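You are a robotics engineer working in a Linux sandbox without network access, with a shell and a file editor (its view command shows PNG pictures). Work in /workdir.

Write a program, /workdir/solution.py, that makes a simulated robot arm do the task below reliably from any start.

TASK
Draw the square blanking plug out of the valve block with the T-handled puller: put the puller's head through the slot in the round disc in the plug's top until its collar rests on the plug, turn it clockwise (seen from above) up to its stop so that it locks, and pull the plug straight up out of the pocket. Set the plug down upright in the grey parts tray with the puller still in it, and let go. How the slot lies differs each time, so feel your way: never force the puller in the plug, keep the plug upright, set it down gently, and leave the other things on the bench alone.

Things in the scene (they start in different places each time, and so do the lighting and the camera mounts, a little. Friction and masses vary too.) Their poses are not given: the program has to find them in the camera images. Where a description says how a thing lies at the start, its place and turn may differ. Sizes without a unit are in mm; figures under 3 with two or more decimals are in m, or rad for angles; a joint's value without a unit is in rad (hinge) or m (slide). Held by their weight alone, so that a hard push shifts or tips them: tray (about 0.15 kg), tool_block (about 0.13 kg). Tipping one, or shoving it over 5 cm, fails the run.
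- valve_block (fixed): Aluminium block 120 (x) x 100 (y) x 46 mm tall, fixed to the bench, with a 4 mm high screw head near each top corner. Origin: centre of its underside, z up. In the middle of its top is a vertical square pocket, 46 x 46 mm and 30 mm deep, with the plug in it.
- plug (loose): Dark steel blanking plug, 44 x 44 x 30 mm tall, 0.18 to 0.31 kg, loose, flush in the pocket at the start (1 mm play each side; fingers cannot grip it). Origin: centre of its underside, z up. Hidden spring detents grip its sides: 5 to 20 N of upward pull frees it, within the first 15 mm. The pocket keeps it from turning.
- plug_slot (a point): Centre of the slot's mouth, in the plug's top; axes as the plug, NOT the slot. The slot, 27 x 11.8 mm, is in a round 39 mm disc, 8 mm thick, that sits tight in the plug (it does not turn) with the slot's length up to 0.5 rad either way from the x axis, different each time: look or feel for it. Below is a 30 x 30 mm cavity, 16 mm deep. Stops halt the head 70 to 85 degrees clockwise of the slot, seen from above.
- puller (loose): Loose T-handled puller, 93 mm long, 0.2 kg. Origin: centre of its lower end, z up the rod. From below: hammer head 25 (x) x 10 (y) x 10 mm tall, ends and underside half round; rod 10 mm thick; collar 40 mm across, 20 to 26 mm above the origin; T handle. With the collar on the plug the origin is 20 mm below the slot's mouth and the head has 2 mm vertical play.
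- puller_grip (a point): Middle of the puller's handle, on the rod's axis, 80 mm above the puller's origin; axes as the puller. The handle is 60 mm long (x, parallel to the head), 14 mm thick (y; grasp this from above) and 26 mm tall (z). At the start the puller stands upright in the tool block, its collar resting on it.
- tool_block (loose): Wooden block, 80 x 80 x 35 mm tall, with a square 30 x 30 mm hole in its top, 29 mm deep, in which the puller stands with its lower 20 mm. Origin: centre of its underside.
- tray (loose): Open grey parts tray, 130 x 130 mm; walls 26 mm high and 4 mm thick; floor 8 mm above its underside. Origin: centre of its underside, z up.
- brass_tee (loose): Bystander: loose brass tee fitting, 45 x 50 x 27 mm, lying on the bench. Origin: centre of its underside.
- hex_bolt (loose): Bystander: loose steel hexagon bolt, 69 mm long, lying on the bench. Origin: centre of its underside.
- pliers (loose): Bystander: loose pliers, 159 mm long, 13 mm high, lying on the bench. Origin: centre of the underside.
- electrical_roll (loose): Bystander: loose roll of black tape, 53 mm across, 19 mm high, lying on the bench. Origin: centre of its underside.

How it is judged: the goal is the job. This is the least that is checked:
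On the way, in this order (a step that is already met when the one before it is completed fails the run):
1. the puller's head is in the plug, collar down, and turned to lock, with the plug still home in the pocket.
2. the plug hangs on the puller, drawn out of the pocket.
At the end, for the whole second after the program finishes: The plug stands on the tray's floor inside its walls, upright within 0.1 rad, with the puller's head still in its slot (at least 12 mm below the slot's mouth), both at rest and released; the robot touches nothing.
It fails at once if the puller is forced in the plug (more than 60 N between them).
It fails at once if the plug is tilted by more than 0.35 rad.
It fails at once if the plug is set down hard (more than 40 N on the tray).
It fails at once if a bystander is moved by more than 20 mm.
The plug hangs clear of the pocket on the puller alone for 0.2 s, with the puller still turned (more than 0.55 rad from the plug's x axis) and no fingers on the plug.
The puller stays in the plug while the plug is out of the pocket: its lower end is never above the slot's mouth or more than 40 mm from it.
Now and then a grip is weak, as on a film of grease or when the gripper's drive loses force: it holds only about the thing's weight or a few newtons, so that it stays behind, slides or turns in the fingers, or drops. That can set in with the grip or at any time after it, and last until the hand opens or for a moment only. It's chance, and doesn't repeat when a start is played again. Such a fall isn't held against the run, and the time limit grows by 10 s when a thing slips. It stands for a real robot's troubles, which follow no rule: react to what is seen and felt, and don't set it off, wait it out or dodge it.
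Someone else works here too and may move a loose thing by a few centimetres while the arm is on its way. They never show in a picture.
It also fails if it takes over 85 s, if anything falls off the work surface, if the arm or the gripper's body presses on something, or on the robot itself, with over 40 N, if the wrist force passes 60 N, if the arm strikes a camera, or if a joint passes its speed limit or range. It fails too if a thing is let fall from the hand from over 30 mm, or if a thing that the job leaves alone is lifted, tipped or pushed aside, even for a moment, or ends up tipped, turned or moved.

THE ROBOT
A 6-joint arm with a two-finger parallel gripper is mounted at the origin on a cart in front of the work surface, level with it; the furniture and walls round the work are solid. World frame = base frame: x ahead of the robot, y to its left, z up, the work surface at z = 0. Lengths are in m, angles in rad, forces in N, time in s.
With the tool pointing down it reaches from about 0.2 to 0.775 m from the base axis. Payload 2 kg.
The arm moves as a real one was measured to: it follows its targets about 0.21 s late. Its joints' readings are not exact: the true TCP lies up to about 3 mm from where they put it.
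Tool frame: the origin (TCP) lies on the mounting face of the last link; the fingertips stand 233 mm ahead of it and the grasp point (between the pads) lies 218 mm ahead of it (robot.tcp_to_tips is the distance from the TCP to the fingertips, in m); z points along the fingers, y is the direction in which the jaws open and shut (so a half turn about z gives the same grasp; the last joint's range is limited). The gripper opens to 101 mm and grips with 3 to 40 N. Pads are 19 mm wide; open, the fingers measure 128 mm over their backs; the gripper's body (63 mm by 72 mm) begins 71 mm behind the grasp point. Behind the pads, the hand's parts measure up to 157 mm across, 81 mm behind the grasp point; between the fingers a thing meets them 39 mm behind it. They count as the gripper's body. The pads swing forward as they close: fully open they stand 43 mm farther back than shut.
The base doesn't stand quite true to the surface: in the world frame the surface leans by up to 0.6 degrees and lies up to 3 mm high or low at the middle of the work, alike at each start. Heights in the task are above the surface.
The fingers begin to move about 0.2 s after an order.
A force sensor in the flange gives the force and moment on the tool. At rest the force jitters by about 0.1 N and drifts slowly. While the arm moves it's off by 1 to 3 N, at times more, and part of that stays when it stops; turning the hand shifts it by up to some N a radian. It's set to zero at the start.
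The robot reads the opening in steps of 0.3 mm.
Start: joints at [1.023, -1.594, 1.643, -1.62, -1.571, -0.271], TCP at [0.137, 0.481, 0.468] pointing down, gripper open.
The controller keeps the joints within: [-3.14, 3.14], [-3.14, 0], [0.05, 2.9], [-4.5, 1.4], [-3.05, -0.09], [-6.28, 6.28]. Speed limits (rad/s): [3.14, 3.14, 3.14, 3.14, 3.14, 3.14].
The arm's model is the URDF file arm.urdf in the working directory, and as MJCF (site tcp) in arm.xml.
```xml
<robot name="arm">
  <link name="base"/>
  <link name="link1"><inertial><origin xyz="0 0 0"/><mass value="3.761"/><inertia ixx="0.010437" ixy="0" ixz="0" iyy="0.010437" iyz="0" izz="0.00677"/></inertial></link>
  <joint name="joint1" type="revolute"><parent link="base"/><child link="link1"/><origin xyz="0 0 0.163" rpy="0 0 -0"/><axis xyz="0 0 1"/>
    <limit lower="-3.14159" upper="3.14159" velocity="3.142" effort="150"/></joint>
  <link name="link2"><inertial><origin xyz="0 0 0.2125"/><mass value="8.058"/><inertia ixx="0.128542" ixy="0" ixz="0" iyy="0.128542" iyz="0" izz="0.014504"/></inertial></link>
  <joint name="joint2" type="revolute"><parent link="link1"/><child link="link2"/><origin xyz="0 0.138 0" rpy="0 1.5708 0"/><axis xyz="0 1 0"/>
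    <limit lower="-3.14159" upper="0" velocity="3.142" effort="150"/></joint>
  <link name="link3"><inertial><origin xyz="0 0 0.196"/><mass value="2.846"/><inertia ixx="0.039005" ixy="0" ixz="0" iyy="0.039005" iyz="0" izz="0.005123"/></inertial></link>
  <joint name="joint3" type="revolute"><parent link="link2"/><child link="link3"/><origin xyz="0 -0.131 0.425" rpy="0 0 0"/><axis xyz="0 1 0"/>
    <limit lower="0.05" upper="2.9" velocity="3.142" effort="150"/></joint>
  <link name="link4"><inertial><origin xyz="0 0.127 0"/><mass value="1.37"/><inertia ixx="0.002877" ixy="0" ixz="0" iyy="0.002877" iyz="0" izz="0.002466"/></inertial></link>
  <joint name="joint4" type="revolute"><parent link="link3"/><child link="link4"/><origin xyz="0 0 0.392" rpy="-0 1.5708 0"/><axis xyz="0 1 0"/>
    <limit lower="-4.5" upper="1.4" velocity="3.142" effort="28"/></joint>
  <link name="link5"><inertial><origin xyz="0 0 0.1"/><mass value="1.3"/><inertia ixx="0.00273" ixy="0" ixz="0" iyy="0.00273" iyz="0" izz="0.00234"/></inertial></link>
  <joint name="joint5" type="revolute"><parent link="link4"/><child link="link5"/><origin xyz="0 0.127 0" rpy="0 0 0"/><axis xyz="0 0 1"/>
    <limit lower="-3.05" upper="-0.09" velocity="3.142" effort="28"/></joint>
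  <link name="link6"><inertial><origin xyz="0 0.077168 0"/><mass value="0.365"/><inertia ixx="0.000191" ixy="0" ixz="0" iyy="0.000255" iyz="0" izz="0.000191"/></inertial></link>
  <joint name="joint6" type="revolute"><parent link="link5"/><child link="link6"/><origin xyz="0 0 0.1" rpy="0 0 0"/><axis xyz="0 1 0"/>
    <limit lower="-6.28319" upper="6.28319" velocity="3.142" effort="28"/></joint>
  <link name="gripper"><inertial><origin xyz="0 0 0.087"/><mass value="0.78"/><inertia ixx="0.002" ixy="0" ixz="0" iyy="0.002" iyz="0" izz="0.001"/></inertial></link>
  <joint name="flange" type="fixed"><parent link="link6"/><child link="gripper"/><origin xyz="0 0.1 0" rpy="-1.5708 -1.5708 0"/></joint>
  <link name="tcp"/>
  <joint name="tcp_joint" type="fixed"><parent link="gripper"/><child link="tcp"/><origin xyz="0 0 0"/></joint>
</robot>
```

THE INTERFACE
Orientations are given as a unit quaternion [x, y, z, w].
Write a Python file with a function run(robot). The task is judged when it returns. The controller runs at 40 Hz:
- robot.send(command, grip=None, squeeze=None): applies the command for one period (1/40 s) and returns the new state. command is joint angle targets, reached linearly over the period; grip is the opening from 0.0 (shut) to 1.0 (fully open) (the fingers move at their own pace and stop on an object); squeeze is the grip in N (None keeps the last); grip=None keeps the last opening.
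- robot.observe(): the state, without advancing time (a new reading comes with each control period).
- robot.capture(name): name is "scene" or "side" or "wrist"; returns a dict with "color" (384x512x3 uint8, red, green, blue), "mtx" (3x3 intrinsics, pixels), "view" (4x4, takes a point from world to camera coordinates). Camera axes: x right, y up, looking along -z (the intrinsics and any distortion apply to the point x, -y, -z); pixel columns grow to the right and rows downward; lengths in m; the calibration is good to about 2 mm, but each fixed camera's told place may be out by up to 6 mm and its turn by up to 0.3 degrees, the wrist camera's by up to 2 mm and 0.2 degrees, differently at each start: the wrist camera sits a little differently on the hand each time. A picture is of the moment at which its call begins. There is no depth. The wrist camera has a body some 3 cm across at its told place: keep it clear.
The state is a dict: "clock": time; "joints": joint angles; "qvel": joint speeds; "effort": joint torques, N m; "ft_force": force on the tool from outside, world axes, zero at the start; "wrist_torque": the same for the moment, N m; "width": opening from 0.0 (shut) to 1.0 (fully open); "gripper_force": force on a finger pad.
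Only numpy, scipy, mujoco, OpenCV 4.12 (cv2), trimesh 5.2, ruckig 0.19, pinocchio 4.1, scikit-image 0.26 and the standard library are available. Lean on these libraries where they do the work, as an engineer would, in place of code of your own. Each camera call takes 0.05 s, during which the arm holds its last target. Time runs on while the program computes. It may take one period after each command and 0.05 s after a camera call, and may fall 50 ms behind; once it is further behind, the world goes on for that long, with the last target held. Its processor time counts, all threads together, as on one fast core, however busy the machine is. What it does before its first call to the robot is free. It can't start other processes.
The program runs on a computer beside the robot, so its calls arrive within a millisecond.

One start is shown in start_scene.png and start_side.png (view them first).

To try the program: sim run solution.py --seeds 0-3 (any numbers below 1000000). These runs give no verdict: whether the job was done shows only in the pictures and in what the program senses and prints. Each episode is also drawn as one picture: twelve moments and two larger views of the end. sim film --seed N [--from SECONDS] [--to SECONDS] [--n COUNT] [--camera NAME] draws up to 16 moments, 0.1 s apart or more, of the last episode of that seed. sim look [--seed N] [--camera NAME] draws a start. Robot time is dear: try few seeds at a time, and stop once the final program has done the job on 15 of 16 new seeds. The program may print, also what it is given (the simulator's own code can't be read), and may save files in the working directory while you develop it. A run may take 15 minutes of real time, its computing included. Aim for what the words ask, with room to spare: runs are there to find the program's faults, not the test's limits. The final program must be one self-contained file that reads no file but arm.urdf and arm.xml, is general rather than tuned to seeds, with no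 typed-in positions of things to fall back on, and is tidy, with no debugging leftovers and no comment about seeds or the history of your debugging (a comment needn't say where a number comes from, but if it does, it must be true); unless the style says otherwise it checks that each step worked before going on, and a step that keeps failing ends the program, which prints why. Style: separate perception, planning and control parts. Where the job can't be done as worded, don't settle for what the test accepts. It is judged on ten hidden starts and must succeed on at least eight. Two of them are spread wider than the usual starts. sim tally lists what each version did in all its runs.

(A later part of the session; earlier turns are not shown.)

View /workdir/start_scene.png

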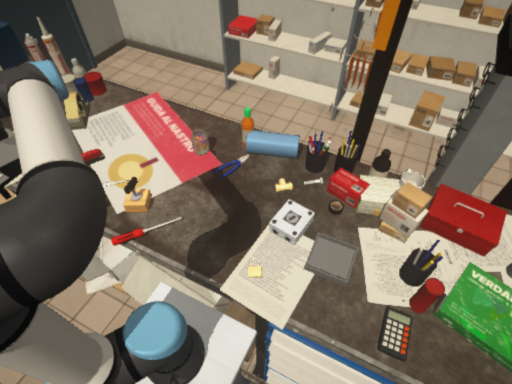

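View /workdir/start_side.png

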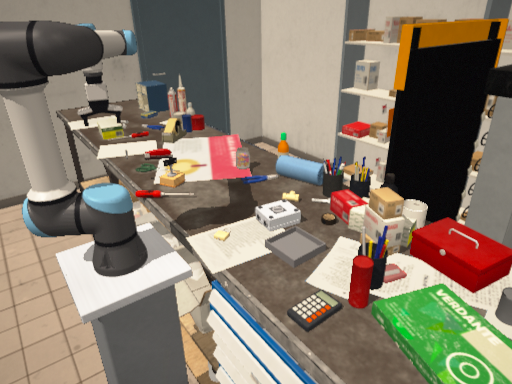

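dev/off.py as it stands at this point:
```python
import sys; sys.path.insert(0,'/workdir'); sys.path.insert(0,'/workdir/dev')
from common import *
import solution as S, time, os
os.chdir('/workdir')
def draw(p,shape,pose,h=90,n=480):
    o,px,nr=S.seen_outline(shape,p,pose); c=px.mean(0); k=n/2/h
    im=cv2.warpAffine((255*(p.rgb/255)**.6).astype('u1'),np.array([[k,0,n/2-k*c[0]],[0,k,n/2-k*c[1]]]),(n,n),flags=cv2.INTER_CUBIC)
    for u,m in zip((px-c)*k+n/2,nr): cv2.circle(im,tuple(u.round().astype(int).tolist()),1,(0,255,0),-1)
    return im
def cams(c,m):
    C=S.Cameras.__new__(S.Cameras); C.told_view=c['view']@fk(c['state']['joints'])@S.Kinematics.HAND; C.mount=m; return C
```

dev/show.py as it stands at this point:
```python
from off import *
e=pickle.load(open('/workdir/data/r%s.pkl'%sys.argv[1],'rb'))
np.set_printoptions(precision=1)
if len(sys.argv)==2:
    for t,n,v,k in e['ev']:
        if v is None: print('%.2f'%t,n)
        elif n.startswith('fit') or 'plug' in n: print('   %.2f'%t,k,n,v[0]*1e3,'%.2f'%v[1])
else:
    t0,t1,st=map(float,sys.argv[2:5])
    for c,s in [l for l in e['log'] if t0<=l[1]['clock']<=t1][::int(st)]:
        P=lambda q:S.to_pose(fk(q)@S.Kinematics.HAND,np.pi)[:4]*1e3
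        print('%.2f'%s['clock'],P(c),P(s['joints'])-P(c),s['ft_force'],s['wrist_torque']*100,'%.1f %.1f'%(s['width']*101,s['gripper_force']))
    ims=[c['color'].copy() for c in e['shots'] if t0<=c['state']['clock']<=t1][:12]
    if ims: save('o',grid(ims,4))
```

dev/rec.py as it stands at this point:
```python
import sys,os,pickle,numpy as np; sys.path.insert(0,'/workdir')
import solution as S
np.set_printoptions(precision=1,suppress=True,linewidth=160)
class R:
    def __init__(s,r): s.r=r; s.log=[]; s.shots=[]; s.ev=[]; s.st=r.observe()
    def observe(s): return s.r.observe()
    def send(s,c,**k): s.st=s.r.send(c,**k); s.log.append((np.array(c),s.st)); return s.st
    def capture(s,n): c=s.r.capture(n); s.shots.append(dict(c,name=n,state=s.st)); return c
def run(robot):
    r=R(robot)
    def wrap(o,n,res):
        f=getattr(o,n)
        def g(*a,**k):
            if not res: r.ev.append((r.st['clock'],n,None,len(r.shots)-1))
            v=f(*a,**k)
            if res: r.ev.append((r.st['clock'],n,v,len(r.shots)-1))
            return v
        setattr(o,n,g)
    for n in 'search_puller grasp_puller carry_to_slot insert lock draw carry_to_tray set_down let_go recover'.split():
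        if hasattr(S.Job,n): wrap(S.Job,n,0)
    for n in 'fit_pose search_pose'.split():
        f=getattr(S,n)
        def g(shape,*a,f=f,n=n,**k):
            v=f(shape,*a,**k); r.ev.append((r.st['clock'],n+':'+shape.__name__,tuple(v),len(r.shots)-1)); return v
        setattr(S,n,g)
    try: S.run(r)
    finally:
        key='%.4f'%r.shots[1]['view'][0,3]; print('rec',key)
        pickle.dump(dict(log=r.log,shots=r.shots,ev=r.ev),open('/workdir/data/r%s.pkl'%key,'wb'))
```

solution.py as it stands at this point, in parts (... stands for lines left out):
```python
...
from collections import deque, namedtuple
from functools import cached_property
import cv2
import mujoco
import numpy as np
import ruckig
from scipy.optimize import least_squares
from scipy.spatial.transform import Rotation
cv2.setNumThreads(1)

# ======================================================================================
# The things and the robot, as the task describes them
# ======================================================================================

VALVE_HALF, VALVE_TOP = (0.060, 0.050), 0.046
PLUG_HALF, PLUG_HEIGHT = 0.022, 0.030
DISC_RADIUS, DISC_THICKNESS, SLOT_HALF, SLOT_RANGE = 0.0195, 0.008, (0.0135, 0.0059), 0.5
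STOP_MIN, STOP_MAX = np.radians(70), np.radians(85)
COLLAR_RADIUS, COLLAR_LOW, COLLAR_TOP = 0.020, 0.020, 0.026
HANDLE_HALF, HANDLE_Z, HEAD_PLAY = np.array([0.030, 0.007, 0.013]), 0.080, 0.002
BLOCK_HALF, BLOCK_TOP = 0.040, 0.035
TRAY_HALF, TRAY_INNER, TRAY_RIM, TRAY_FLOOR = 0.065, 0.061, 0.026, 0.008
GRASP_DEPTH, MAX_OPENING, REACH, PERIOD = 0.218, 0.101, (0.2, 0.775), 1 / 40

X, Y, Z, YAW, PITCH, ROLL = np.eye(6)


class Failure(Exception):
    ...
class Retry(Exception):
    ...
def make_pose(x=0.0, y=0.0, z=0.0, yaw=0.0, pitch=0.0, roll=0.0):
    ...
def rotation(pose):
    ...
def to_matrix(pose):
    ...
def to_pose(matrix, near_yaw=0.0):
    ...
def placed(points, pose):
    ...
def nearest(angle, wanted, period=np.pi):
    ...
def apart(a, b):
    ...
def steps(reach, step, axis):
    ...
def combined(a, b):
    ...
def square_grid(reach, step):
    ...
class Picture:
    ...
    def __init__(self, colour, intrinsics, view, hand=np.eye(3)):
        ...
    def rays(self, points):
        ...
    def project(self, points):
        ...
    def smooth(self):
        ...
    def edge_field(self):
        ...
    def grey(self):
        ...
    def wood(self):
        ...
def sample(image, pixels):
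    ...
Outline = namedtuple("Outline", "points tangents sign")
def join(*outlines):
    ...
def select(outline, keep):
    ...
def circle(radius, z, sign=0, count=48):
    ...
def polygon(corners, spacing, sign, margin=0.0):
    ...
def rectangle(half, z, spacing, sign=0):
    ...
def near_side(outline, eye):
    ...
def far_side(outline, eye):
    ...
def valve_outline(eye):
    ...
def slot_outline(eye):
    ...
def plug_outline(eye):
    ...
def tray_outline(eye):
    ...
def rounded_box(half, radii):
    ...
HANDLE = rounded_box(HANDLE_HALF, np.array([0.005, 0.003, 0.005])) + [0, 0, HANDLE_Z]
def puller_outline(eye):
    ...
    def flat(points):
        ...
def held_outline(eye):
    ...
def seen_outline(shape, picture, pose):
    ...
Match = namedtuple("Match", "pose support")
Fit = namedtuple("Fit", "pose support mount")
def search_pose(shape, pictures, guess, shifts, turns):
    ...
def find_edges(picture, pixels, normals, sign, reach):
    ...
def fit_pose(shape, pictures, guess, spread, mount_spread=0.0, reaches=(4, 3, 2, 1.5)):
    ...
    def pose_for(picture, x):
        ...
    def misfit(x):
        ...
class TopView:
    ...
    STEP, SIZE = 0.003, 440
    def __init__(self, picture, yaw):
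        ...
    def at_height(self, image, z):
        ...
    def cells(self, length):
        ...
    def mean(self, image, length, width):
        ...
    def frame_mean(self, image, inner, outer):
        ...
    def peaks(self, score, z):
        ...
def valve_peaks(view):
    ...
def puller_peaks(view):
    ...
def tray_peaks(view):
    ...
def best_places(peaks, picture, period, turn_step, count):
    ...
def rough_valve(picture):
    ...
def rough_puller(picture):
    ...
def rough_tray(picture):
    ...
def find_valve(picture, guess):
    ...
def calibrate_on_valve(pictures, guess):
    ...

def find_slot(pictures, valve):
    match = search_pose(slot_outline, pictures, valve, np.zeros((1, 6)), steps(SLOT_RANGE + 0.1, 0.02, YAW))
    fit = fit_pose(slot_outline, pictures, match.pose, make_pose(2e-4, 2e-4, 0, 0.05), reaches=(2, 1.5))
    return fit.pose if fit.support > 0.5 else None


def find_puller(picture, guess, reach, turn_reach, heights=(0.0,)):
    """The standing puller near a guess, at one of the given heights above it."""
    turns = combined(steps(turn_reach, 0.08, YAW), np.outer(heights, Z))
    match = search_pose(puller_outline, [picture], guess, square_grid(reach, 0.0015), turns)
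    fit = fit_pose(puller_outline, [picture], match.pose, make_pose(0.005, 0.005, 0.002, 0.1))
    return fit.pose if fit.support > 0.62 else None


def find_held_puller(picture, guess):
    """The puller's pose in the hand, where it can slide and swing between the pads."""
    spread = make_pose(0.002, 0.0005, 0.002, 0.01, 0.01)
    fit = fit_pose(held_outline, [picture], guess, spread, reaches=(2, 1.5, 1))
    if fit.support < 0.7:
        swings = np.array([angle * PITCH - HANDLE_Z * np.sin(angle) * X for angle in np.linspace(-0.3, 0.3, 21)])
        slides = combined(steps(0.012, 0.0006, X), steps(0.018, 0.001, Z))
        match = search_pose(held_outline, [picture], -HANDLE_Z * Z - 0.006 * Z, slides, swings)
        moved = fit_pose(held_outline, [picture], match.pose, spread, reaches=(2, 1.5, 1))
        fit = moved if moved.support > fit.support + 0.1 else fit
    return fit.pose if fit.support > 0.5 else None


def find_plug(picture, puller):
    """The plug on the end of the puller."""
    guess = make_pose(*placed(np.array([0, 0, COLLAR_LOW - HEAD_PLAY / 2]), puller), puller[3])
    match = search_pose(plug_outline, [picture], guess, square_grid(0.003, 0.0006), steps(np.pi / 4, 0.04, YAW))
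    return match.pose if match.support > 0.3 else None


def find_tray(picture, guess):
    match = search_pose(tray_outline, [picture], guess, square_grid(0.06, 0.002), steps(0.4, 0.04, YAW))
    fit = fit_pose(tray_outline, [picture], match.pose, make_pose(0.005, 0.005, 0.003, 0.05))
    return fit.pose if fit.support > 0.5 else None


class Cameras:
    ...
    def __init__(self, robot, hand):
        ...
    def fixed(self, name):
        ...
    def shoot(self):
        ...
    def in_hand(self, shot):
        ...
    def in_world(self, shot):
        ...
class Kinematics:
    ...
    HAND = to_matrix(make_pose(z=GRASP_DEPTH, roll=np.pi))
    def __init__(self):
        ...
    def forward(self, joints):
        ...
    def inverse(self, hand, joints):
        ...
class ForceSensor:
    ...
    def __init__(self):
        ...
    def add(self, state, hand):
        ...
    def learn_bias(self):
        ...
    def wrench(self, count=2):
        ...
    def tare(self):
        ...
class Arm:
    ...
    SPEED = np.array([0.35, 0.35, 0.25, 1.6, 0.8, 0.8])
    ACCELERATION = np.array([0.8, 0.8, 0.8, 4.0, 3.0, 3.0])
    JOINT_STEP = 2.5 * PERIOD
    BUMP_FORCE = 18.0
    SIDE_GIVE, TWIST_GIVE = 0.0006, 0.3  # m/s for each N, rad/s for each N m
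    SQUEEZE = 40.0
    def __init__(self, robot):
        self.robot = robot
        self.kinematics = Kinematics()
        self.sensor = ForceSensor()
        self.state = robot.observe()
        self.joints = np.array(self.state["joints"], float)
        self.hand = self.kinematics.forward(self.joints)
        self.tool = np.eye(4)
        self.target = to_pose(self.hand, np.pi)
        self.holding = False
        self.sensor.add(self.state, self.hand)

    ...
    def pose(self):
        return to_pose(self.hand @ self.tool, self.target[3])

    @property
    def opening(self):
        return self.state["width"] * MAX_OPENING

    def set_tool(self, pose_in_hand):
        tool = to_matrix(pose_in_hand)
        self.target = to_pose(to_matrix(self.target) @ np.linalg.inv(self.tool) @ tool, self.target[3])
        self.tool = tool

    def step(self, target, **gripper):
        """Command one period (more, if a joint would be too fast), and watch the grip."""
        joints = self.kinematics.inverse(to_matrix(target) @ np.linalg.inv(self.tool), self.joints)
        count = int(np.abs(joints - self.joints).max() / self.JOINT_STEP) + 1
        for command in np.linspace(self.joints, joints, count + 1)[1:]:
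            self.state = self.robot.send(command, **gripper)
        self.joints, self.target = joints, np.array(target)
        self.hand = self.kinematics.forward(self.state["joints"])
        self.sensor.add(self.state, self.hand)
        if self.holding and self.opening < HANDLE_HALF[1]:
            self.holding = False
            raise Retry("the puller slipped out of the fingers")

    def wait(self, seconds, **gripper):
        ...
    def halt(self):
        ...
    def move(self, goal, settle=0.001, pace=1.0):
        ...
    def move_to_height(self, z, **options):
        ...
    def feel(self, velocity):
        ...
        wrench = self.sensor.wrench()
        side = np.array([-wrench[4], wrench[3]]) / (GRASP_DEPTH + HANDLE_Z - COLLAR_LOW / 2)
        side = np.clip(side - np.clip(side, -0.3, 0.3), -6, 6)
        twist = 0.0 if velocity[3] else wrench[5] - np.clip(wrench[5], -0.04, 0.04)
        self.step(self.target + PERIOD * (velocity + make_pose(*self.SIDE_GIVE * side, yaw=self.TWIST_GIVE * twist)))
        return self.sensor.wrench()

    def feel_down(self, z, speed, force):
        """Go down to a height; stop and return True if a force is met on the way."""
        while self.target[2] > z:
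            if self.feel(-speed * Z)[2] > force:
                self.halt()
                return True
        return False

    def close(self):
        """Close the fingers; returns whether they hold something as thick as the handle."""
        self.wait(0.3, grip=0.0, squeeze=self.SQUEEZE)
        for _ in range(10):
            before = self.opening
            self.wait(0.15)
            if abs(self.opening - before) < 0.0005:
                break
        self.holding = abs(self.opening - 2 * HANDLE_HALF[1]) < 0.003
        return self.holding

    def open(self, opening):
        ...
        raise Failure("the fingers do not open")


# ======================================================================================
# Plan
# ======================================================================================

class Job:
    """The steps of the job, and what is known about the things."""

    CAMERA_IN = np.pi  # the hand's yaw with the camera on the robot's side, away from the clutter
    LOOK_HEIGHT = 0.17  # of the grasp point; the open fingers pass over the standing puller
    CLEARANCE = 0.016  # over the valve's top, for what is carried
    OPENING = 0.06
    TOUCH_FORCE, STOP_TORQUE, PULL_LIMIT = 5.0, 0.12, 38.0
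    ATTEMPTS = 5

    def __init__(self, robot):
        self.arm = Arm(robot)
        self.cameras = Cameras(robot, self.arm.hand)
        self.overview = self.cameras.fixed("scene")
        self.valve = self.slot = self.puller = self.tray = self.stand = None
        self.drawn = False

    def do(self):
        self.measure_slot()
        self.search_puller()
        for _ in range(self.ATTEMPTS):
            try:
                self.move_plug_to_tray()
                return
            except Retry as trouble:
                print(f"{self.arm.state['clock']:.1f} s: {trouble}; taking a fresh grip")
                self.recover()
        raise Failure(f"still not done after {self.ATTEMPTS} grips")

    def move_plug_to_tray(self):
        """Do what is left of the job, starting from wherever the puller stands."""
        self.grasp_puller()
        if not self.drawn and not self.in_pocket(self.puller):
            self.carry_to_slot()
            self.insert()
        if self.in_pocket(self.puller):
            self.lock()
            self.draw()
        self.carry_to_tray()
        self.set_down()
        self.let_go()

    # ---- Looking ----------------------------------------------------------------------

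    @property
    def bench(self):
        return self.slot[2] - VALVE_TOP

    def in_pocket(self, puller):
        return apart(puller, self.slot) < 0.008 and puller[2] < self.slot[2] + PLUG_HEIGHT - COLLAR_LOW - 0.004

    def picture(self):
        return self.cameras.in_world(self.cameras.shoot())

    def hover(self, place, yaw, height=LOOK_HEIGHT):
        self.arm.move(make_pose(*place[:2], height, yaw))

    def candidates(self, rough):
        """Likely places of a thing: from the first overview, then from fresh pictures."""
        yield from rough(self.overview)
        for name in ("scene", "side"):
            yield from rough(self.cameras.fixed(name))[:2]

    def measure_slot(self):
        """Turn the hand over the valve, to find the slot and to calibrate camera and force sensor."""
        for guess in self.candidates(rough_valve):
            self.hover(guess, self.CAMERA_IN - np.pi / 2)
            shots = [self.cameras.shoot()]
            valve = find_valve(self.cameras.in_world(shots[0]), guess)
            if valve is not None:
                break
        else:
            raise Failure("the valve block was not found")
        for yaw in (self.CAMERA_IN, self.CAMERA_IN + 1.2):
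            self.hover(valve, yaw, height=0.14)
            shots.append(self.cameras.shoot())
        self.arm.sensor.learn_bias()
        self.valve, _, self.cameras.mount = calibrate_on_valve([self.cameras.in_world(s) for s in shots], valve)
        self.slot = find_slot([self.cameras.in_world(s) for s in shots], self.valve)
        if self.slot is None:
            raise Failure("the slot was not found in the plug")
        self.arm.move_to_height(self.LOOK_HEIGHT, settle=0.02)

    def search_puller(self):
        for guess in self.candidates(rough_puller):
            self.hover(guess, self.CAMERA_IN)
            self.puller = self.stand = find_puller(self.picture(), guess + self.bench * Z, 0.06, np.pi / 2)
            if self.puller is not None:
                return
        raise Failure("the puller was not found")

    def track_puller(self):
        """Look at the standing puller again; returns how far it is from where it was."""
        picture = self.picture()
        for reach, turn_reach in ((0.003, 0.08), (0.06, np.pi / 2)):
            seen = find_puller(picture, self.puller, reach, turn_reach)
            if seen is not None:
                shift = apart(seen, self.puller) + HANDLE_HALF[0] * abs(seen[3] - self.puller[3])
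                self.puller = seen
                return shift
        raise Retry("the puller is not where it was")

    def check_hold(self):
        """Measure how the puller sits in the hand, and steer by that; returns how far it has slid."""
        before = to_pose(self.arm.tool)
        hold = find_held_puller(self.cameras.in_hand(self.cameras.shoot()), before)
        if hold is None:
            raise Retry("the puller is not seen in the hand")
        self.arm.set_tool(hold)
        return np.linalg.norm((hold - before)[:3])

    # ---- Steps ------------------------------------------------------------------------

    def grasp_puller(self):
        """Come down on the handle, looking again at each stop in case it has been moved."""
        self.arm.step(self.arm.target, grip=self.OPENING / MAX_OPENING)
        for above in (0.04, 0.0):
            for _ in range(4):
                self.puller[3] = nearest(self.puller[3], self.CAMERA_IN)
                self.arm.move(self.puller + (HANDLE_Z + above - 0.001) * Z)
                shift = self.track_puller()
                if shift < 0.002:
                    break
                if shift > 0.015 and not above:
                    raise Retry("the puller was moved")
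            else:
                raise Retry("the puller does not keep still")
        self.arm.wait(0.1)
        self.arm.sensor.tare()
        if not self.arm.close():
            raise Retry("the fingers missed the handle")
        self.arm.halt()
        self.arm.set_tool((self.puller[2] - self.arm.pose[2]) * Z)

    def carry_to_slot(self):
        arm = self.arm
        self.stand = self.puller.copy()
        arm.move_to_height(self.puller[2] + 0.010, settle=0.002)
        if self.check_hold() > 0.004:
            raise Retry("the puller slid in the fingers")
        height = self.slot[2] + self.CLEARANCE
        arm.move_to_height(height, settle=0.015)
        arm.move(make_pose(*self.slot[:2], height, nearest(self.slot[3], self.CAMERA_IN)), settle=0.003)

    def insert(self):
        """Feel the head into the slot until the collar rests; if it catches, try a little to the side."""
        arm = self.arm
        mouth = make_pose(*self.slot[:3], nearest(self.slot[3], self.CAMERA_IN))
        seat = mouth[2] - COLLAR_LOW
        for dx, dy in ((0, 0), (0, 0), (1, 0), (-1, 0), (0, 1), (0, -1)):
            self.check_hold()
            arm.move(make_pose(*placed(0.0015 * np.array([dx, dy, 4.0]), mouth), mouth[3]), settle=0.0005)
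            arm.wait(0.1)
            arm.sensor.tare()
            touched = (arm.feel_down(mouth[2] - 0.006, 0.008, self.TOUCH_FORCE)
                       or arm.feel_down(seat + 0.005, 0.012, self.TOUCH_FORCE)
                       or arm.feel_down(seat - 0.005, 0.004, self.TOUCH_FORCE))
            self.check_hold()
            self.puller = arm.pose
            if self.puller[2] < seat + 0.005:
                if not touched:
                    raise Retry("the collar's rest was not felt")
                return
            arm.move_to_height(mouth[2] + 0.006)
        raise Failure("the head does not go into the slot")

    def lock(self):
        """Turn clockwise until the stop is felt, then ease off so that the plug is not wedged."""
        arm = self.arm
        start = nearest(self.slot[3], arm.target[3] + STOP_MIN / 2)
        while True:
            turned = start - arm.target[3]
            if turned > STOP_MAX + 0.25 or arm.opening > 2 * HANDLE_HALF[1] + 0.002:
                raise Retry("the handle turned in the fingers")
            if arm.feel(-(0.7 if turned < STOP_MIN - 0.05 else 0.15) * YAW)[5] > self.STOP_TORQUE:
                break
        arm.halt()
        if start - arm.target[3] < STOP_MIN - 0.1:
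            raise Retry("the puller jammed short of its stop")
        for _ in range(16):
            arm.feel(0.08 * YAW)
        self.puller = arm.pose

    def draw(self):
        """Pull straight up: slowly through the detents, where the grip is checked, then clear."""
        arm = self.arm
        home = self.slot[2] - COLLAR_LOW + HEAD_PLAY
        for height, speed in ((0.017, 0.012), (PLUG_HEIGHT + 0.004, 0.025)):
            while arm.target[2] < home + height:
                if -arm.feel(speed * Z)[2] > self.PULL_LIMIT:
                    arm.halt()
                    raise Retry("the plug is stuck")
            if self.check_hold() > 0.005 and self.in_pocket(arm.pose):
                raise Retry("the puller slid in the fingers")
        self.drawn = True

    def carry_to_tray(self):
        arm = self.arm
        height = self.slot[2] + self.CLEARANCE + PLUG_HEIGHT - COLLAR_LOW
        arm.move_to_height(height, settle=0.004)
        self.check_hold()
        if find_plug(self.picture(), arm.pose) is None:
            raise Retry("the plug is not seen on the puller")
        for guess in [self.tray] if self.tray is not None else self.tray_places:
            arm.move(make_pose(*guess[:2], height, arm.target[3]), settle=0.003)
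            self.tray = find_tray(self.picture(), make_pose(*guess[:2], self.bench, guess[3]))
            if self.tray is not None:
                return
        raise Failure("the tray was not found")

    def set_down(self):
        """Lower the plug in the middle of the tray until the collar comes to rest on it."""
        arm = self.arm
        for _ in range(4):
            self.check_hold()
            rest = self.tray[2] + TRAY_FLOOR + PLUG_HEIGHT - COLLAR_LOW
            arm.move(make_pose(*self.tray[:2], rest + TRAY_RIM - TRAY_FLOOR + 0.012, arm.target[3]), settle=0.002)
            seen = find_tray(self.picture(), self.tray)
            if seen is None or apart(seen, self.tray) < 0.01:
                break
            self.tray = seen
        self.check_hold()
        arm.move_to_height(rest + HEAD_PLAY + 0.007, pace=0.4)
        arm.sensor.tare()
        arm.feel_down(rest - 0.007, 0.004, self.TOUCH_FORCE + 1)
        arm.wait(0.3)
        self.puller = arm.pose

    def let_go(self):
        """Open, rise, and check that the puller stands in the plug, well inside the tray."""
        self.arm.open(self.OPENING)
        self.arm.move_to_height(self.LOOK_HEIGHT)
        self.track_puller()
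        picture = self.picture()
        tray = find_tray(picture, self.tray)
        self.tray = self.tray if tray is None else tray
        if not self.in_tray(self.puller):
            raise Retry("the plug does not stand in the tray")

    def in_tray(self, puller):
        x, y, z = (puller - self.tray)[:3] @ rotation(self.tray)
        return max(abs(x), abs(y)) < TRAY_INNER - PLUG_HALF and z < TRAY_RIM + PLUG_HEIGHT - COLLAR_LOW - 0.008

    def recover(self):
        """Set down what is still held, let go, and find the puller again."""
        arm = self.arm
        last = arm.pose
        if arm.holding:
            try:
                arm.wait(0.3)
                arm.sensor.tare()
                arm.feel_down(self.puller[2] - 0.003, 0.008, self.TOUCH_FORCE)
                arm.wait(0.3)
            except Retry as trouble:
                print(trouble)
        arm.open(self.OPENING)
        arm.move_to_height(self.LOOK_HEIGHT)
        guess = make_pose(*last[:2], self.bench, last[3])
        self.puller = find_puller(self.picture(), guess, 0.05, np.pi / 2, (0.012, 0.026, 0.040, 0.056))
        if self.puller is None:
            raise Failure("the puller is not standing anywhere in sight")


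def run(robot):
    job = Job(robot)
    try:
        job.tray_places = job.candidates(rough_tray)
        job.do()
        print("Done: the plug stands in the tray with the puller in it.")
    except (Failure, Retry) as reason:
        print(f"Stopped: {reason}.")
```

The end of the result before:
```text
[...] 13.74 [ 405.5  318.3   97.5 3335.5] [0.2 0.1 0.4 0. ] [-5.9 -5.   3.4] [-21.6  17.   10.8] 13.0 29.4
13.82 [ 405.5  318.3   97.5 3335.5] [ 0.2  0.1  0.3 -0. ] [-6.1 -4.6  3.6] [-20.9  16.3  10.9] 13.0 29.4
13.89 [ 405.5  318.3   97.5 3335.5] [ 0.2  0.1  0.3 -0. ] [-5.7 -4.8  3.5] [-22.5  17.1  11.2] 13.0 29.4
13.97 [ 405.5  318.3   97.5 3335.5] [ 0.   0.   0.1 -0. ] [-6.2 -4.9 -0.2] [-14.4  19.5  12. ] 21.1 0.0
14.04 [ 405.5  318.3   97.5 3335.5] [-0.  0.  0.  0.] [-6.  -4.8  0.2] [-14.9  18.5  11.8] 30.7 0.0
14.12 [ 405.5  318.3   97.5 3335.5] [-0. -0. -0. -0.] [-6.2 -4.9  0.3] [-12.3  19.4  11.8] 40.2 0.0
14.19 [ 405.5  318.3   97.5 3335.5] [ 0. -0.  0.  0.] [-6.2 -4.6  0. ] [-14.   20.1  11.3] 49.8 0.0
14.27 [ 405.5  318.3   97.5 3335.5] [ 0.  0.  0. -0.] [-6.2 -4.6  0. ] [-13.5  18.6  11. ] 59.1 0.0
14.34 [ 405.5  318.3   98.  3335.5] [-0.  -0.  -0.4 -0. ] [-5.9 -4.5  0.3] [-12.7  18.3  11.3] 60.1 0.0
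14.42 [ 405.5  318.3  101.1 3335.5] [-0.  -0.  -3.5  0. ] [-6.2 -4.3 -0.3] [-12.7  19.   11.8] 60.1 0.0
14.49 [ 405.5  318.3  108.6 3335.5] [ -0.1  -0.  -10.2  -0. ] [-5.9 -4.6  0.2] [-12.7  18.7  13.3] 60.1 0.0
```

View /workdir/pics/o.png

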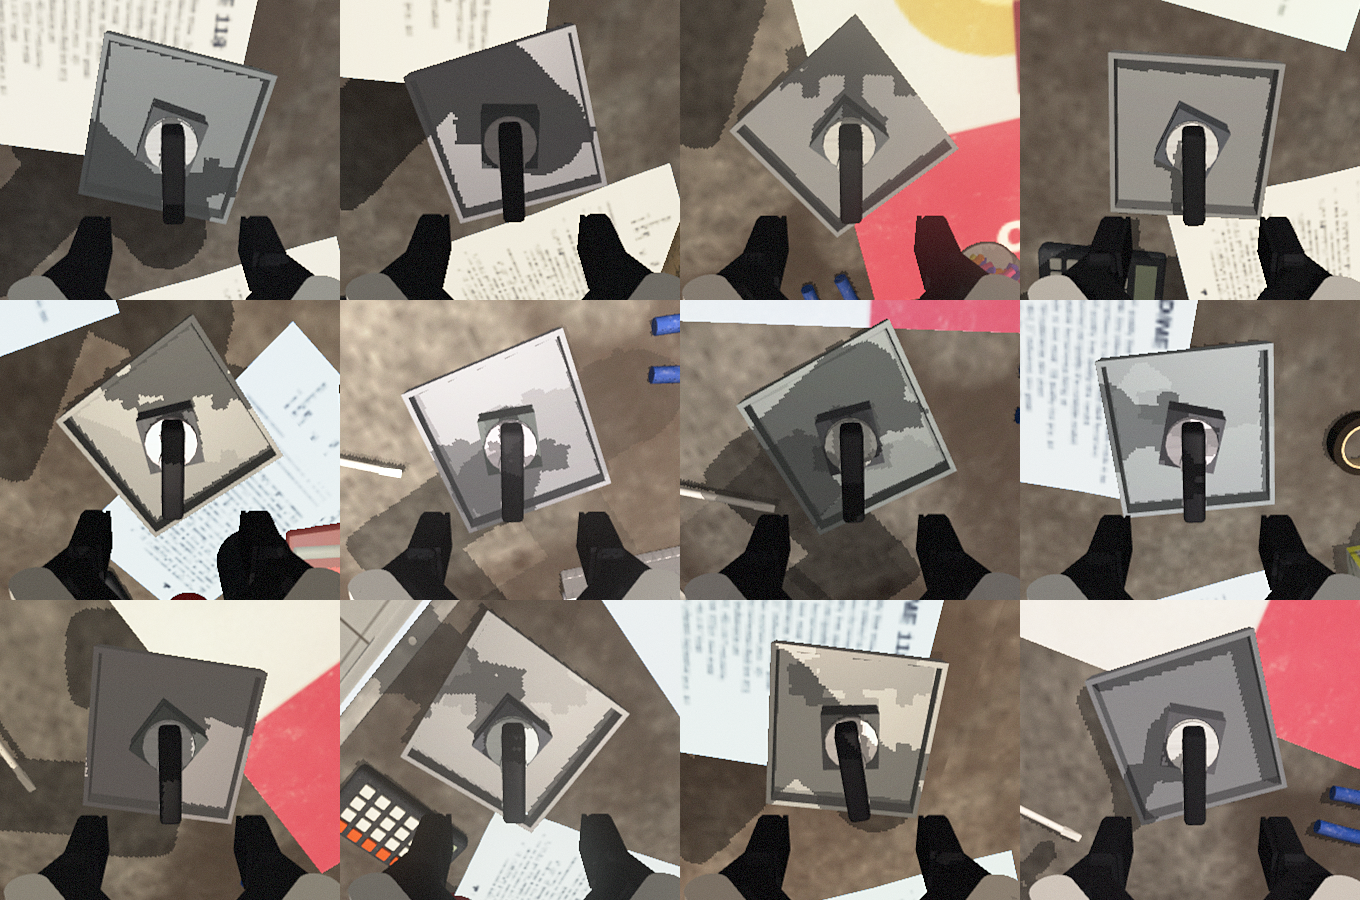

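```bash
cd /workdir/dev; cat > t5.py <<'E'
from off import *
for f in sorted(glob.glob('data/r-*'),key=os.path.getmtime):
    e=pickle.load(open(f,'rb')); m=[v[2] for t,n,v,k in e['ev'] if n=='fit_pose:valve_outline'][-1]; C=cams(e['shots'][0],m); out=[]
    for t,n,v,k in [x for x in e['ev'] if x[1]=='fit_pose:tray_outline'][:2]:
        p=C.in_world(e['shots'][k]); g=S.square_grid(.08,.002); far=g[np.hypot(g[:,0],g[:,1])>.02]
        a=S.search_pose(S.tray_outline,[p],v[0],S.square_grid(.004,.002)+.0005*(S.X+S.Y),S.steps(.04,.04,S.YAW)+.01*S.YAW); b=S.search_pose(S.tray_outline,[p],v[0],far,S.steps(.4,.04,S.YAW))
        fb=S.fit_pose(S.tray_outline,[p],b.pose,S.make_pose(.005,.005,.003,.05))
        out.append('true %.2f/%.2f false %.2f/%.2f'%(a.support,v[1],b.support,fb.support))
    out2=[]
    for t,n,v,k in [x for x in e['ev'] if x[1]=='fit_pose:puller_outline'][::3]:
        p=C.in_world(e['shots'][k]); g=S.square_grid(.06,.0015); far=g[np.hypot(g[:,0],g[:,1])>.008]
        b=S.search_pose(S.puller_outline,[p],v[0],far,S.steps(1.57,.08,S.YAW)); fb=S.fit_pose(S.puller_outline,[p],b.pose,S.make_pose(.005,.005,.002,.1))
        out2.append('%.2f vs %.2f'%(v[1],fb.support))
    print(f[6:13],out,out2)
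E
python3 t5.py; python3 show.py -0.1902 12 34 1 | awk '{k=int($NF/2)" "$(NF-1); if(k!=p)printf "%s %s %s; ",$1,$(NF-1),$NF; p=k}'; python3 show.py -0.1902 | grep -v '^ '
```

```text
-0.1933 ['true 0.58/0.81 false 0.38/0.59', 'true 0.57/0.80 false 0.39/0.61'] ['0.93 vs 0.59', '0.89 vs 0.51']
-0.2080 ['true 0.55/0.82 false 0.32/0.47', 'true 0.59/0.85 false 0.41/0.63'] ['0.93 vs 0.53', '0.85 vs 0.60']
-0.1967 ['true 0.51/0.58 false 0.29/0.41', 'true 0.61/0.74 false 0.36/0.46'] ['0.92 vs 0.55', '0.87 vs 0.53']
-0.2076 ['true 0.66/0.84 false 0.44/0.59', 'true 0.65/0.84 false 0.45/0.58'] ['0.98 vs 0.50', '0.91 vs 0.59']
-0.1850 ['true 0.59/0.80 false 0.33/0.50', 'true 0.60/0.85 false 0.38/0.51'] ['0.97 vs 0.53', '0.86 vs 0.57']
-0.1998 ['true 0.68/0.93 false 0.38/0.54', 'true 0.67/0.81 false 0.40/0.46'] ['0.90 vs 0.40', '0.89 vs 0.60']
-0.1963 ['true 0.67/0.89 false 0.35/0.55', 'true 0.63/0.96 false 0.32/0.47'] ['0.93 vs 0.55', '0.89 vs 0.61']
-0.1847 ['true 0.68/0.90 false 0.45/0.67', 'true 0.66/0.90 false 0.43/0.65'] ['0.94 vs 0.53', '0.95 vs 0.57', '0.90 vs 0.57']
-0.2024 ['true 0.56/0.71 false 0.39/0.66', 'true 0.52/0.92 false 0.39/0.61'] ['0.96 vs 0.58', '0.90 vs 0.54']
-0.1846 ['true 0.66/0.80 false 0.35/0.46', 'true 0.57/0.69 false 0.33/0.38'] ['0.89 vs 0.60', '0.93 vs 0.50']
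-0.2037 ['true 0.72/0.93 false 0.38/0.44', 'true 0.69/0.98 false 0.37/0.62'] ['0.86 vs 0.55', '0.86 vs 0.57']
-0.1902 ['true 0.65/0.92 false 0.41/0.55', 'true 0.63/0.89 false 0.42/0.57'] ['0.91 vs 0.48', '0.92 vs 0.56']
12.02 17.0 4.5; 12.04 14.6 23.9; 12.07 13.3 34.6; 12.22 13.0 35.9; 12.24 13.0 36.6; 12.32 13.3 34.0; 12.34 13.6 32.3; 12.37 13.6 31.5; 12.44 13.6 29.9; 12.49 13.3 23.9; 12.52 13.3 25.8; 12.54 13.0 27.3; 18.52 13.0 28.0; 20.07 12.7 37.8; 23.27 12.7 35.9; 23.62 12.7 36.0; 31.92 14.9 0.0; 31.94 18.0 0.0; 31.97 21.1 0.0; 31.99 24.1 0.0; 32.02 27.2 0.0; 32.04 30.7 0.0; 32.07 33.7 0.0; 32.09 36.8 0.0; 32.12 39.9 0.0; 32.14 43.3 0.0; 32.17 46.4 0.0; 32.19 49.5 0.0; 32.22 52.9 0.0; 32.24 56.0 0.0; 32.27 58.8 0.0; 32.29 59.8 0.0; 32.32 60.1 0.0; 6.77 search_puller
8.27 grasp_puller
12.24 carry_to_slot
14.44 insert
18.57 lock
22.87 draw
25.02 carry_to_tray
27.67 set_down
31.69 let_go
```

```bash
cd /workdir; python3 - <<'E'
s=open('solution.py').read()
def rep(a,b,n=1):
    global s
    assert s.count(a)==n,(a,s.count(a)); s=s.replace(a,b)
def between(a,b,new):
    global s
    i=s.index(a); j=s.index(b,i) if b else len(s); s=s[:i]+new+s[j:]
between('def find_puller(','def find_held_puller','''def find_puller(picture, guess, reach, turn_reach):
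    """The standing puller near a guess. It is taken as upright unless it clearly leans."""
    match = search_pose(puller_outline, [picture], guess, square_grid(reach, 0.0015), steps(turn_reach, 0.08, YAW))
    fit = fit_pose(puller_outline, [picture], match.pose, make_pose(0.005, 0.005, 0.002, 0.1))
    return fit.pose if fit.support > 0.7 else None


''')
rep("The standing puller near a guess. It is taken as upright unless it clearly leans.","The standing puller, near a guess of its pose.")
rep("return fit.pose if fit.support > 0.5 else None\n\n\nclass Cameras","return fit.pose if fit.support > 0.45 else None\n\n\nclass Cameras")
between('def find_plug(','def find_tray','''def sees_plug(picture, puller):
    """Whether the plug is on the end of the puller."""
    guess = make_pose(*placed(np.array([0, 0, COLLAR_LOW - HEAD_PLAY]), puller), puller[3])
    match = search_pose(plug_outline, [picture], guess, square_grid(0.003, 0.0006), steps(np.pi / 4, 0.04, YAW))
    return match.support > 0.45


''')
rep("self.holding = False\n        self.sensor.add","self.holding, self.first_squeeze = False, 0.0\n        self.sensor.add")
rep('''    def set_tool(self''','''    @property
    def grip_has_faded(self):
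        return self.state["gripper_force"] < 0.55 * self.first_squeeze

    def set_tool(self''')
rep('''        self.holding = abs(self.opening''','''        self.first_squeeze = self.state["gripper_force"]
        self.holding = abs(self.opening''')
rep('''        self.holding = False
        self.set_tool(np.zeros(6))
''','''        """Ease the squeeze first, so that the pads do not flick what they held."""
        self.holding = False
        self.set_tool(np.zeros(6))
        self.wait(0.2, squeeze=self.SQUEEZE / 5)
''')
between('class Job:',None,'''class Job:
    """The steps of the job, and what is known about the things."""

    CAMERA_IN = np.pi  # the hand's yaw with the camera on the robot's side, away from the clutter
    LOOK_HEIGHT = 0.18  # of the grasp point; the open fingers pass over the standing puller
    CLEARANCE = 0.016  # over the valve's top, for what is carried
    OPENING = 0.06
    TOUCH_FORCE, STOP_TORQUE, PULL_LIMIT = 5.0, 0.12, 38.0
    ATTEMPTS = 5

    def __init__(self, robot):
        self.arm = Arm(robot)
        self.cameras = Cameras(robot, self.arm.hand)
        self.overview = self.cameras.fixed("scene")
        self.tray_guesses = rough_tray(self.overview)
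        self.slot = self.puller = self.stand = self.tray = None
        self.drawn = False

    def do(self):
        self.measure_slot()
        self.search_puller()
        for _ in range(self.ATTEMPTS):
            try:
                self.move_plug_to_tray()
            except Retry as trouble:
                print(f"At {self.arm.state['clock']:.1f} s {trouble}.")
                self.recover()
            if self.plug_is_in_tray():
                return
        raise Failure(f"the job is not done after {self.ATTEMPTS} grips")

    def move_plug_to_tray(self):
        """Do what is left of the job, starting from wherever the puller stands."""
        self.grasp_puller()
        if not self.drawn and not self.in_pocket(self.puller):
            self.carry_to_slot()
            self.insert()
        if self.in_pocket(self.puller):
            self.lock()
            self.draw()
        self.carry_to_tray()
        self.set_down()
        self.let_go()
        self.track_puller()

    # ---- Looking ----------------------------------------------------------------------

    @property
    def bench(self):
        return self.slot[2] - VALVE_TOP

    def in_pocket(self, puller):
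        return apart(puller, self.slot) < 0.008 and puller[2] < self.slot[2] + PLUG_RISE - 0.004

    def plug_is_in_tray(self):
        """Whether the released puller stands in the plug, and the plug on the tray's floor."""
        if not self.drawn:
            return False
        guess = self.tray_guesses[0] if self.tray is None else self.tray
        tray = find_tray(self.picture(), guess) if apart(guess, self.puller) < 2 * TRAY_HALF else None
        tray = self.tray if tray is None else tray
        if tray is None:
            return False
        offset = (self.puller - tray)[:3] @ rotation(tray) - [0, 0, TRAY_FLOOR + PLUG_RISE]
        return np.abs(offset[:2]).max() < TRAY_INNER - PLUG_HALF + 0.002 and abs(offset[2]) < 0.008

    def picture(self):
        return self.cameras.in_world(self.cameras.shoot())

    def hover(self, place, yaw, height=LOOK_HEIGHT):
        self.arm.move(make_pose(*place[:2], height, yaw))

    def candidates(self, first_guesses, rough):
        """Likely places of a thing: the first guesses, then those from fresh pictures."""
        yield from first_guesses
        for name in ("scene", "side"):
            yield from rough(self.cameras.fixed(name))[:2]

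    def measure_slot(self):
        """Turn the hand over the valve, to find the slot and to calibrate camera and force sensor."""
        for guess in self.candidates(rough_valve(self.overview), rough_valve):
            self.hover(guess, self.CAMERA_IN - np.pi / 2)
            shots = [self.cameras.shoot()]
            valve = find_valve(self.cameras.in_world(shots[0]), guess)
            if valve is not None:
                break
        else:
            raise Failure("the valve block was not found")
        for yaw in (self.CAMERA_IN, self.CAMERA_IN + 1.2):
            self.hover(valve, yaw, height=0.14)
            shots.append(self.cameras.shoot())
        self.arm.sensor.learn_bias()
        valve, _, self.cameras.mount = calibrate_on_valve([self.cameras.in_world(shot) for shot in shots], valve)
        self.slot = find_slot([self.cameras.in_world(shot) for shot in shots], valve)
        if self.slot is None:
            raise Failure("the slot was not found in the plug")
        self.arm.move_to_height(self.LOOK_HEIGHT, settle=0.03)

    def search_puller(self):
        for guess in self.candidates(rough_puller(self.overview), rough_puller):
            self.hover(guess, self.CAMERA_IN)
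            self.puller = self.stand = find_puller(self.picture(), guess + self.bench * Z, 0.06, np.pi / 2)
            if self.puller is not None:
                return
        raise Failure("the puller was not found")

    def track_puller(self):
        """Look at the standing puller again; returns how far it is from where it was."""
        picture, before = self.picture(), self.puller * [1, 1, 1, 1, 0, 0]
        for reach, turn_reach in ((0.003, 0.08), (0.06, np.pi / 2)):
            seen = find_puller(picture, before, reach, turn_reach)
            if seen is not None:
                self.puller = seen
                return apart(seen, before) + HANDLE_HALF[0] * abs(seen[3] - before[3])
        raise Retry("the puller is not where it was")

    def check_hold(self):
        """Measure how the puller sits in the hand, and steer by that; returns how far it has slid."""
        before = to_pose(self.arm.tool)
        hold = find_held_puller(self.cameras.in_hand(self.cameras.shoot()), before)
        if hold is None:
            print("The puller's seat in the hand cannot be made out; going by feel.")
            return 0.0
        self.arm.set_tool(hold)
        return np.linalg.norm((hold - before)[:3])

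    # ---- Steps ------------------------------------------------------------------------

    def grasp_puller(self):
        """Come down on the handle, looking again at each stop in case it has been moved."""
        arm = self.arm
        arm.step(arm.target, grip=self.OPENING / MAX_OPENING)
        for above in (0.04, 0.0):
            for _ in range(4):
                self.puller[3] = nearest(self.puller[3], self.CAMERA_IN)
                arm.move(self.puller + (HANDLE_Z + above) * Z)
                shift = self.track_puller()
                if shift < 0.002:
                    break
                if shift > 0.015 and not above:
                    raise Retry("the puller was moved")
            else:
                raise Retry("the puller does not keep still")
        arm.wait(0.1)
        arm.sensor.tare()
        if not arm.close():
            raise Retry("the fingers missed the handle")
        arm.halt()
        arm.set_tool((self.puller[2] - arm.pose[2]) * Z)

    def carry_to_slot(self):
        """Lift the puller, with a check of the grip while its head is still in the block."""
        arm = self.arm
        self.stand = arm.pose
        arm.move_to_height(self.stand[2] + COLLAR_LOW / 2, settle=0.002)
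        if self.check_hold() > 0.004 or arm.grip_has_faded:
            raise Retry("the grip on the puller is weak")
        height = self.slot[2] + self.CLEARANCE
        arm.move_to_height(height, settle=0.015)
        arm.move(make_pose(*self.slot[:2], height, nearest(self.slot[3], self.CAMERA_IN)), settle=0.003)

    def insert(self):
        """Feel the head into the slot until the collar rests; if it catches, try a little to the side."""
        arm = self.arm
        mouth = make_pose(*self.slot[:3], nearest(self.slot[3], self.CAMERA_IN))
        seat = mouth[2] - COLLAR_LOW
        for dx, dy in ((0, 0), (0, 0), (1, 0), (-1, 0), (0, 1), (0, -1)):
            self.check_hold()
            arm.move(make_pose(*placed(0.0015 * np.array([dx, dy, 4.0]), mouth), mouth[3]), settle=0.0005)
            arm.wait(0.1)
            arm.sensor.tare()
            touched = arm.feel_down([(mouth[2] - 0.006, 0.008), (seat + 0.005, 0.012), (seat - 0.005, 0.004)],
                                    self.TOUCH_FORCE)
            self.check_hold()
            self.puller = arm.pose
            if self.puller[2] < seat + 0.005:
                if not touched or to_pose(arm.tool)[2] < -HANDLE_Z - 0.008:
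                    raise Retry("the handle slid in the fingers")
                return
            arm.move_to_height(mouth[2] + 0.006)
        raise Failure("the head does not go into the slot")

    def lock(self):
        """Turn clockwise until the stop is felt, then ease off so that the plug is not wedged."""
        arm = self.arm
        start = nearest(self.slot[3], arm.target[3] + STOP_MIN / 2)
        while True:
            turned = start - arm.target[3]
            if turned > STOP_MAX + 0.25 or arm.opening > 2 * HANDLE_HALF[1] + 0.002:
                raise Retry("the handle turned in the fingers")
            if arm.feel(-(0.7 if turned < STOP_MIN - 0.05 else 0.15) * YAW)[5] > self.STOP_TORQUE:
                break
        arm.halt()
        if start - arm.target[3] < STOP_MIN - 0.1:
            raise Retry("the puller jammed short of its stop")
        for _ in range(16):
            arm.feel(0.08 * YAW)

    def draw(self):
        """Pull straight up: slowly through the detents, where the grip is checked, then clear."""
        arm = self.arm
        home, hardest = self.slot[2] - COLLAR_LOW + HEAD_PLAY, 0.0
        for height, speed in ((0.017, 0.012), (PLUG_HEIGHT + 0.004, 0.025)):
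            while arm.target[2] < home + height:
                hardest = max(hardest, -arm.feel(speed * Z)[2])
                if hardest > self.PULL_LIMIT:
                    arm.halt()
                    raise Retry("the plug is stuck")
            if self.check_hold() > 0.005 and self.in_pocket(arm.pose):
                raise Retry("the handle slid in the fingers")
        if hardest < DETENT_MIN and not sees_plug(self.picture(), arm.pose):
            raise Retry("the puller came out without the plug")
        self.drawn = True

    def carry_to_tray(self):
        arm = self.arm
        height = max(self.slot[2] + self.CLEARANCE + PLUG_RISE, self.puller[2] + 0.01)
        arm.move_to_height(height, settle=0.005)
        self.check_hold()
        for guess in self.candidates(self.tray_guesses if self.tray is None else [self.tray], rough_tray):
            arm.move(make_pose(*guess[:2], height, arm.target[3]), settle=0.003, pace=0.8)
            self.tray = find_tray(self.picture(), make_pose(*guess[:2], self.bench, guess[3]))
            if self.tray is not None:
                return
        raise Failure("the tray was not found")

    def set_down(self):
        """Lower the plug in the middle of the tray until the collar comes to rest on it."""
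        arm = self.arm
        for _ in range(5):
            self.check_hold()
            rest, rim = self.tray[2] + PLUG_RISE + np.array([TRAY_FLOOR, TRAY_RIM])
            arm.move(make_pose(*self.tray[:2], rim + 0.01, arm.target[3]))
            seen = find_tray(self.picture(), self.tray)
            if seen is not None and apart(seen, self.tray) > 0.01:
                self.tray = seen
                continue
            self.check_hold()
            arm.wait(0.1)
            arm.sensor.tare()
            arm.feel_down([(rest + 0.008, 0.014), (rest - 0.008, 0.004)], self.TOUCH_FORCE + 1)
            arm.wait(0.2)
            self.check_hold()
            self.puller = arm.pose
            if self.puller[2] < rest + 0.008:
                return
            arm.move_to_height(rim + 0.01)
        raise Failure("the plug does not come down on the tray's floor")

    def let_go(self):
        self.arm.open(self.OPENING)
        self.arm.move_to_height(self.LOOK_HEIGHT)

    # ---- After trouble ----------------------------------------------------------------

    def recover(self):
        """Stand what is still held on something, let go, and find the puller again."""
        arm = self.arm
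        last = arm.pose
        try:
            if arm.holding:
                last = self.put_back()
        except Retry as trouble:
            print(f"Then {trouble}.")
        self.let_go()
        self.hover(last, arm.target[3])
        picture = self.picture()
        in_plug = (0.0, TRAY_FLOOR, VALVE_TOP, VALVE_TOP - PLUG_HEIGHT, VALVE_TOP - PLUG_HEIGHT / 2)
        heights = sorted((self.bench + PLUG_RISE + z for z in in_plug), key=lambda z: abs(z - last[2]))
        for reach in (0.012, 0.07):
            for z in heights:
                self.puller = find_puller(picture, make_pose(*last[:2], z, last[3]), reach, 0.8)
                if self.puller is not None:
                    return
        raise Failure("the puller does not stand anywhere in sight")

    def put_back(self):
        """Lower the puller into the hole that it is in, or its block, or with the plug onto what is below."""
        arm = self.arm
        if self.drawn:
            low = self.bench + PLUG_RISE
        elif self.in_pocket(arm.pose):
            low = self.slot[2] - COLLAR_LOW
        else:
            low = self.stand[2]
            if apart(arm.pose, self.stand) > 0.005:
                arm.move_to_height(self.slot[2] + self.CLEARANCE)
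                arm.move(self.stand + (arm.target[2] - low) * Z)
        arm.wait(0.3)
        arm.sensor.tare()
        arm.feel_down([(low + 0.005, 0.012), (low - 0.002, 0.005)], self.TOUCH_FORCE)
        arm.wait(0.2)
        return arm.pose


def run(robot):
    try:
        Job(robot).do()
        print("Done: the plug stands in the tray with the puller in it.")
    except (Failure, Retry) as reason:
        print(f"Stopped: {reason}.")
''')
between('    def feel_down(','    def close(','''    def feel_down(self, stages, force):
        """Go down by (height, speed) stages; stop and return True if the force is met on the way."""
        for z, speed in stages:
            while self.target[2] > z:
                if self.feel(-speed * Z)[2] > force:
                    self.halt()
                    return True
        return False

''')
rep("PLUG_HALF, PLUG_HEIGHT = 0.022, 0.030","PLUG_HALF, PLUG_HEIGHT, DETENT_MIN = 0.022, 0.030, 5.0")
rep("BLOCK_HALF, BLOCK_TOP =","PLUG_RISE = PLUG_HEIGHT - COLLAR_LOW  # from the plug's underside to the seated puller's origin\nBLOCK_HALF, BLOCK_TOP =")
open('solution.py','w').write(s)
E
sed -i 's/set_down let_go recover/set_down let_go recover put_back/' dev/rec.py
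cat > dev/inject.py <<'E'
# Development only: lets the fingers go for a moment at a chosen point, to exercise the recovery.
import sys,json; sys.path.insert(0,'/workdir/dev')
import rec
def run(robot):
    step,delay=json.load(open('/workdir/dev/inject.json')); send=rec.R.send
    def s2(s,c,**k):
        t=[e[0] for e in s.ev if e[1]==step]
        if t and not hasattr(s,'done'):
            dt=s.st['clock']-t[0]-delay
            if dt>0.25: k=dict(k,grip=0.); s.done=1
            elif dt>0: k=dict(k,grip=.18)
        return send(s,c,**k)
    rec.R.send=s2; rec.run(robot)
E
echo '["carry_to_tray",1.2]' > dev/inject.json; sim run dev/inject.py --seeds 1-2; echo '["carry_to_slot",1.7]' > dev/inject.json; sim run dev/inject.py --seeds 4-5
```

```text
seed 1: ran (45.46 s, 4.01 s of it while the program computed)
  peaks (forces smoothed over 0.04 s; joint_speed as a share of its limit): {'wrist_N': 11.67, 'joint_speed': 0.5}
  printed:
    At 27.3 s the puller slipped out of the fingers.
    Done: the plug stands in the tray with the puller in it.
    rec -0.1967
seed 2: ran (45.36 s, 4.28 s of it while the program computed)
  peaks (forces smoothed over 0.04 s; joint_speed as a share of its limit): {'wrist_N': 12.53, 'joint_speed': 0.71}; upsets: ['tray was moved 19 mm at 27.3 s']
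  printed:
    At 27.2 s the puller slipped out of the fingers.
    Done: the plug stands in the tray with the puller in it.
    rec -0.2076
seed 1 drawn, picture: /workdir/pics/film_38_1.png
seed 2 drawn, picture: /workdir/pics/film_38_2.png
2 run
seed 4: ran (24.36 s, 2.38 s of it while the program computed)
  peaks (forces smoothed over 0.04 s; joint_speed as a share of its limit): {'wrist_N': 16.79, 'joint_speed': 0.59}
  printed:
    The puller's seat in the hand cannot be made out; going by feel.
    The puller's seat in the hand cannot be made out; going by feel.
    The puller's seat in the hand cannot be made out; going by feel.
    The puller's seat in the hand cannot be made out; going by feel.
    Stopped: the head does not go into the slot.
    rec -0.1998
seed 5: ran (23.51 s, 5.71 s of it while the program computed)
  peaks (forces smoothed over 0.04 s; joint_speed as a share of its limit): {'wrist_N': 6.06, 'joint_speed': 0.51}
  printed:
    At 15.1 s the puller slipped out of the fingers.
    Stopped: the puller does not stand anywhere in sight.
    rec -0.1850
seed 4 drawn, picture: /workdir/pics/film_40_4.png
seed 5 drawn, picture: /workdir/pics/film_40_5.png
2 run
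```

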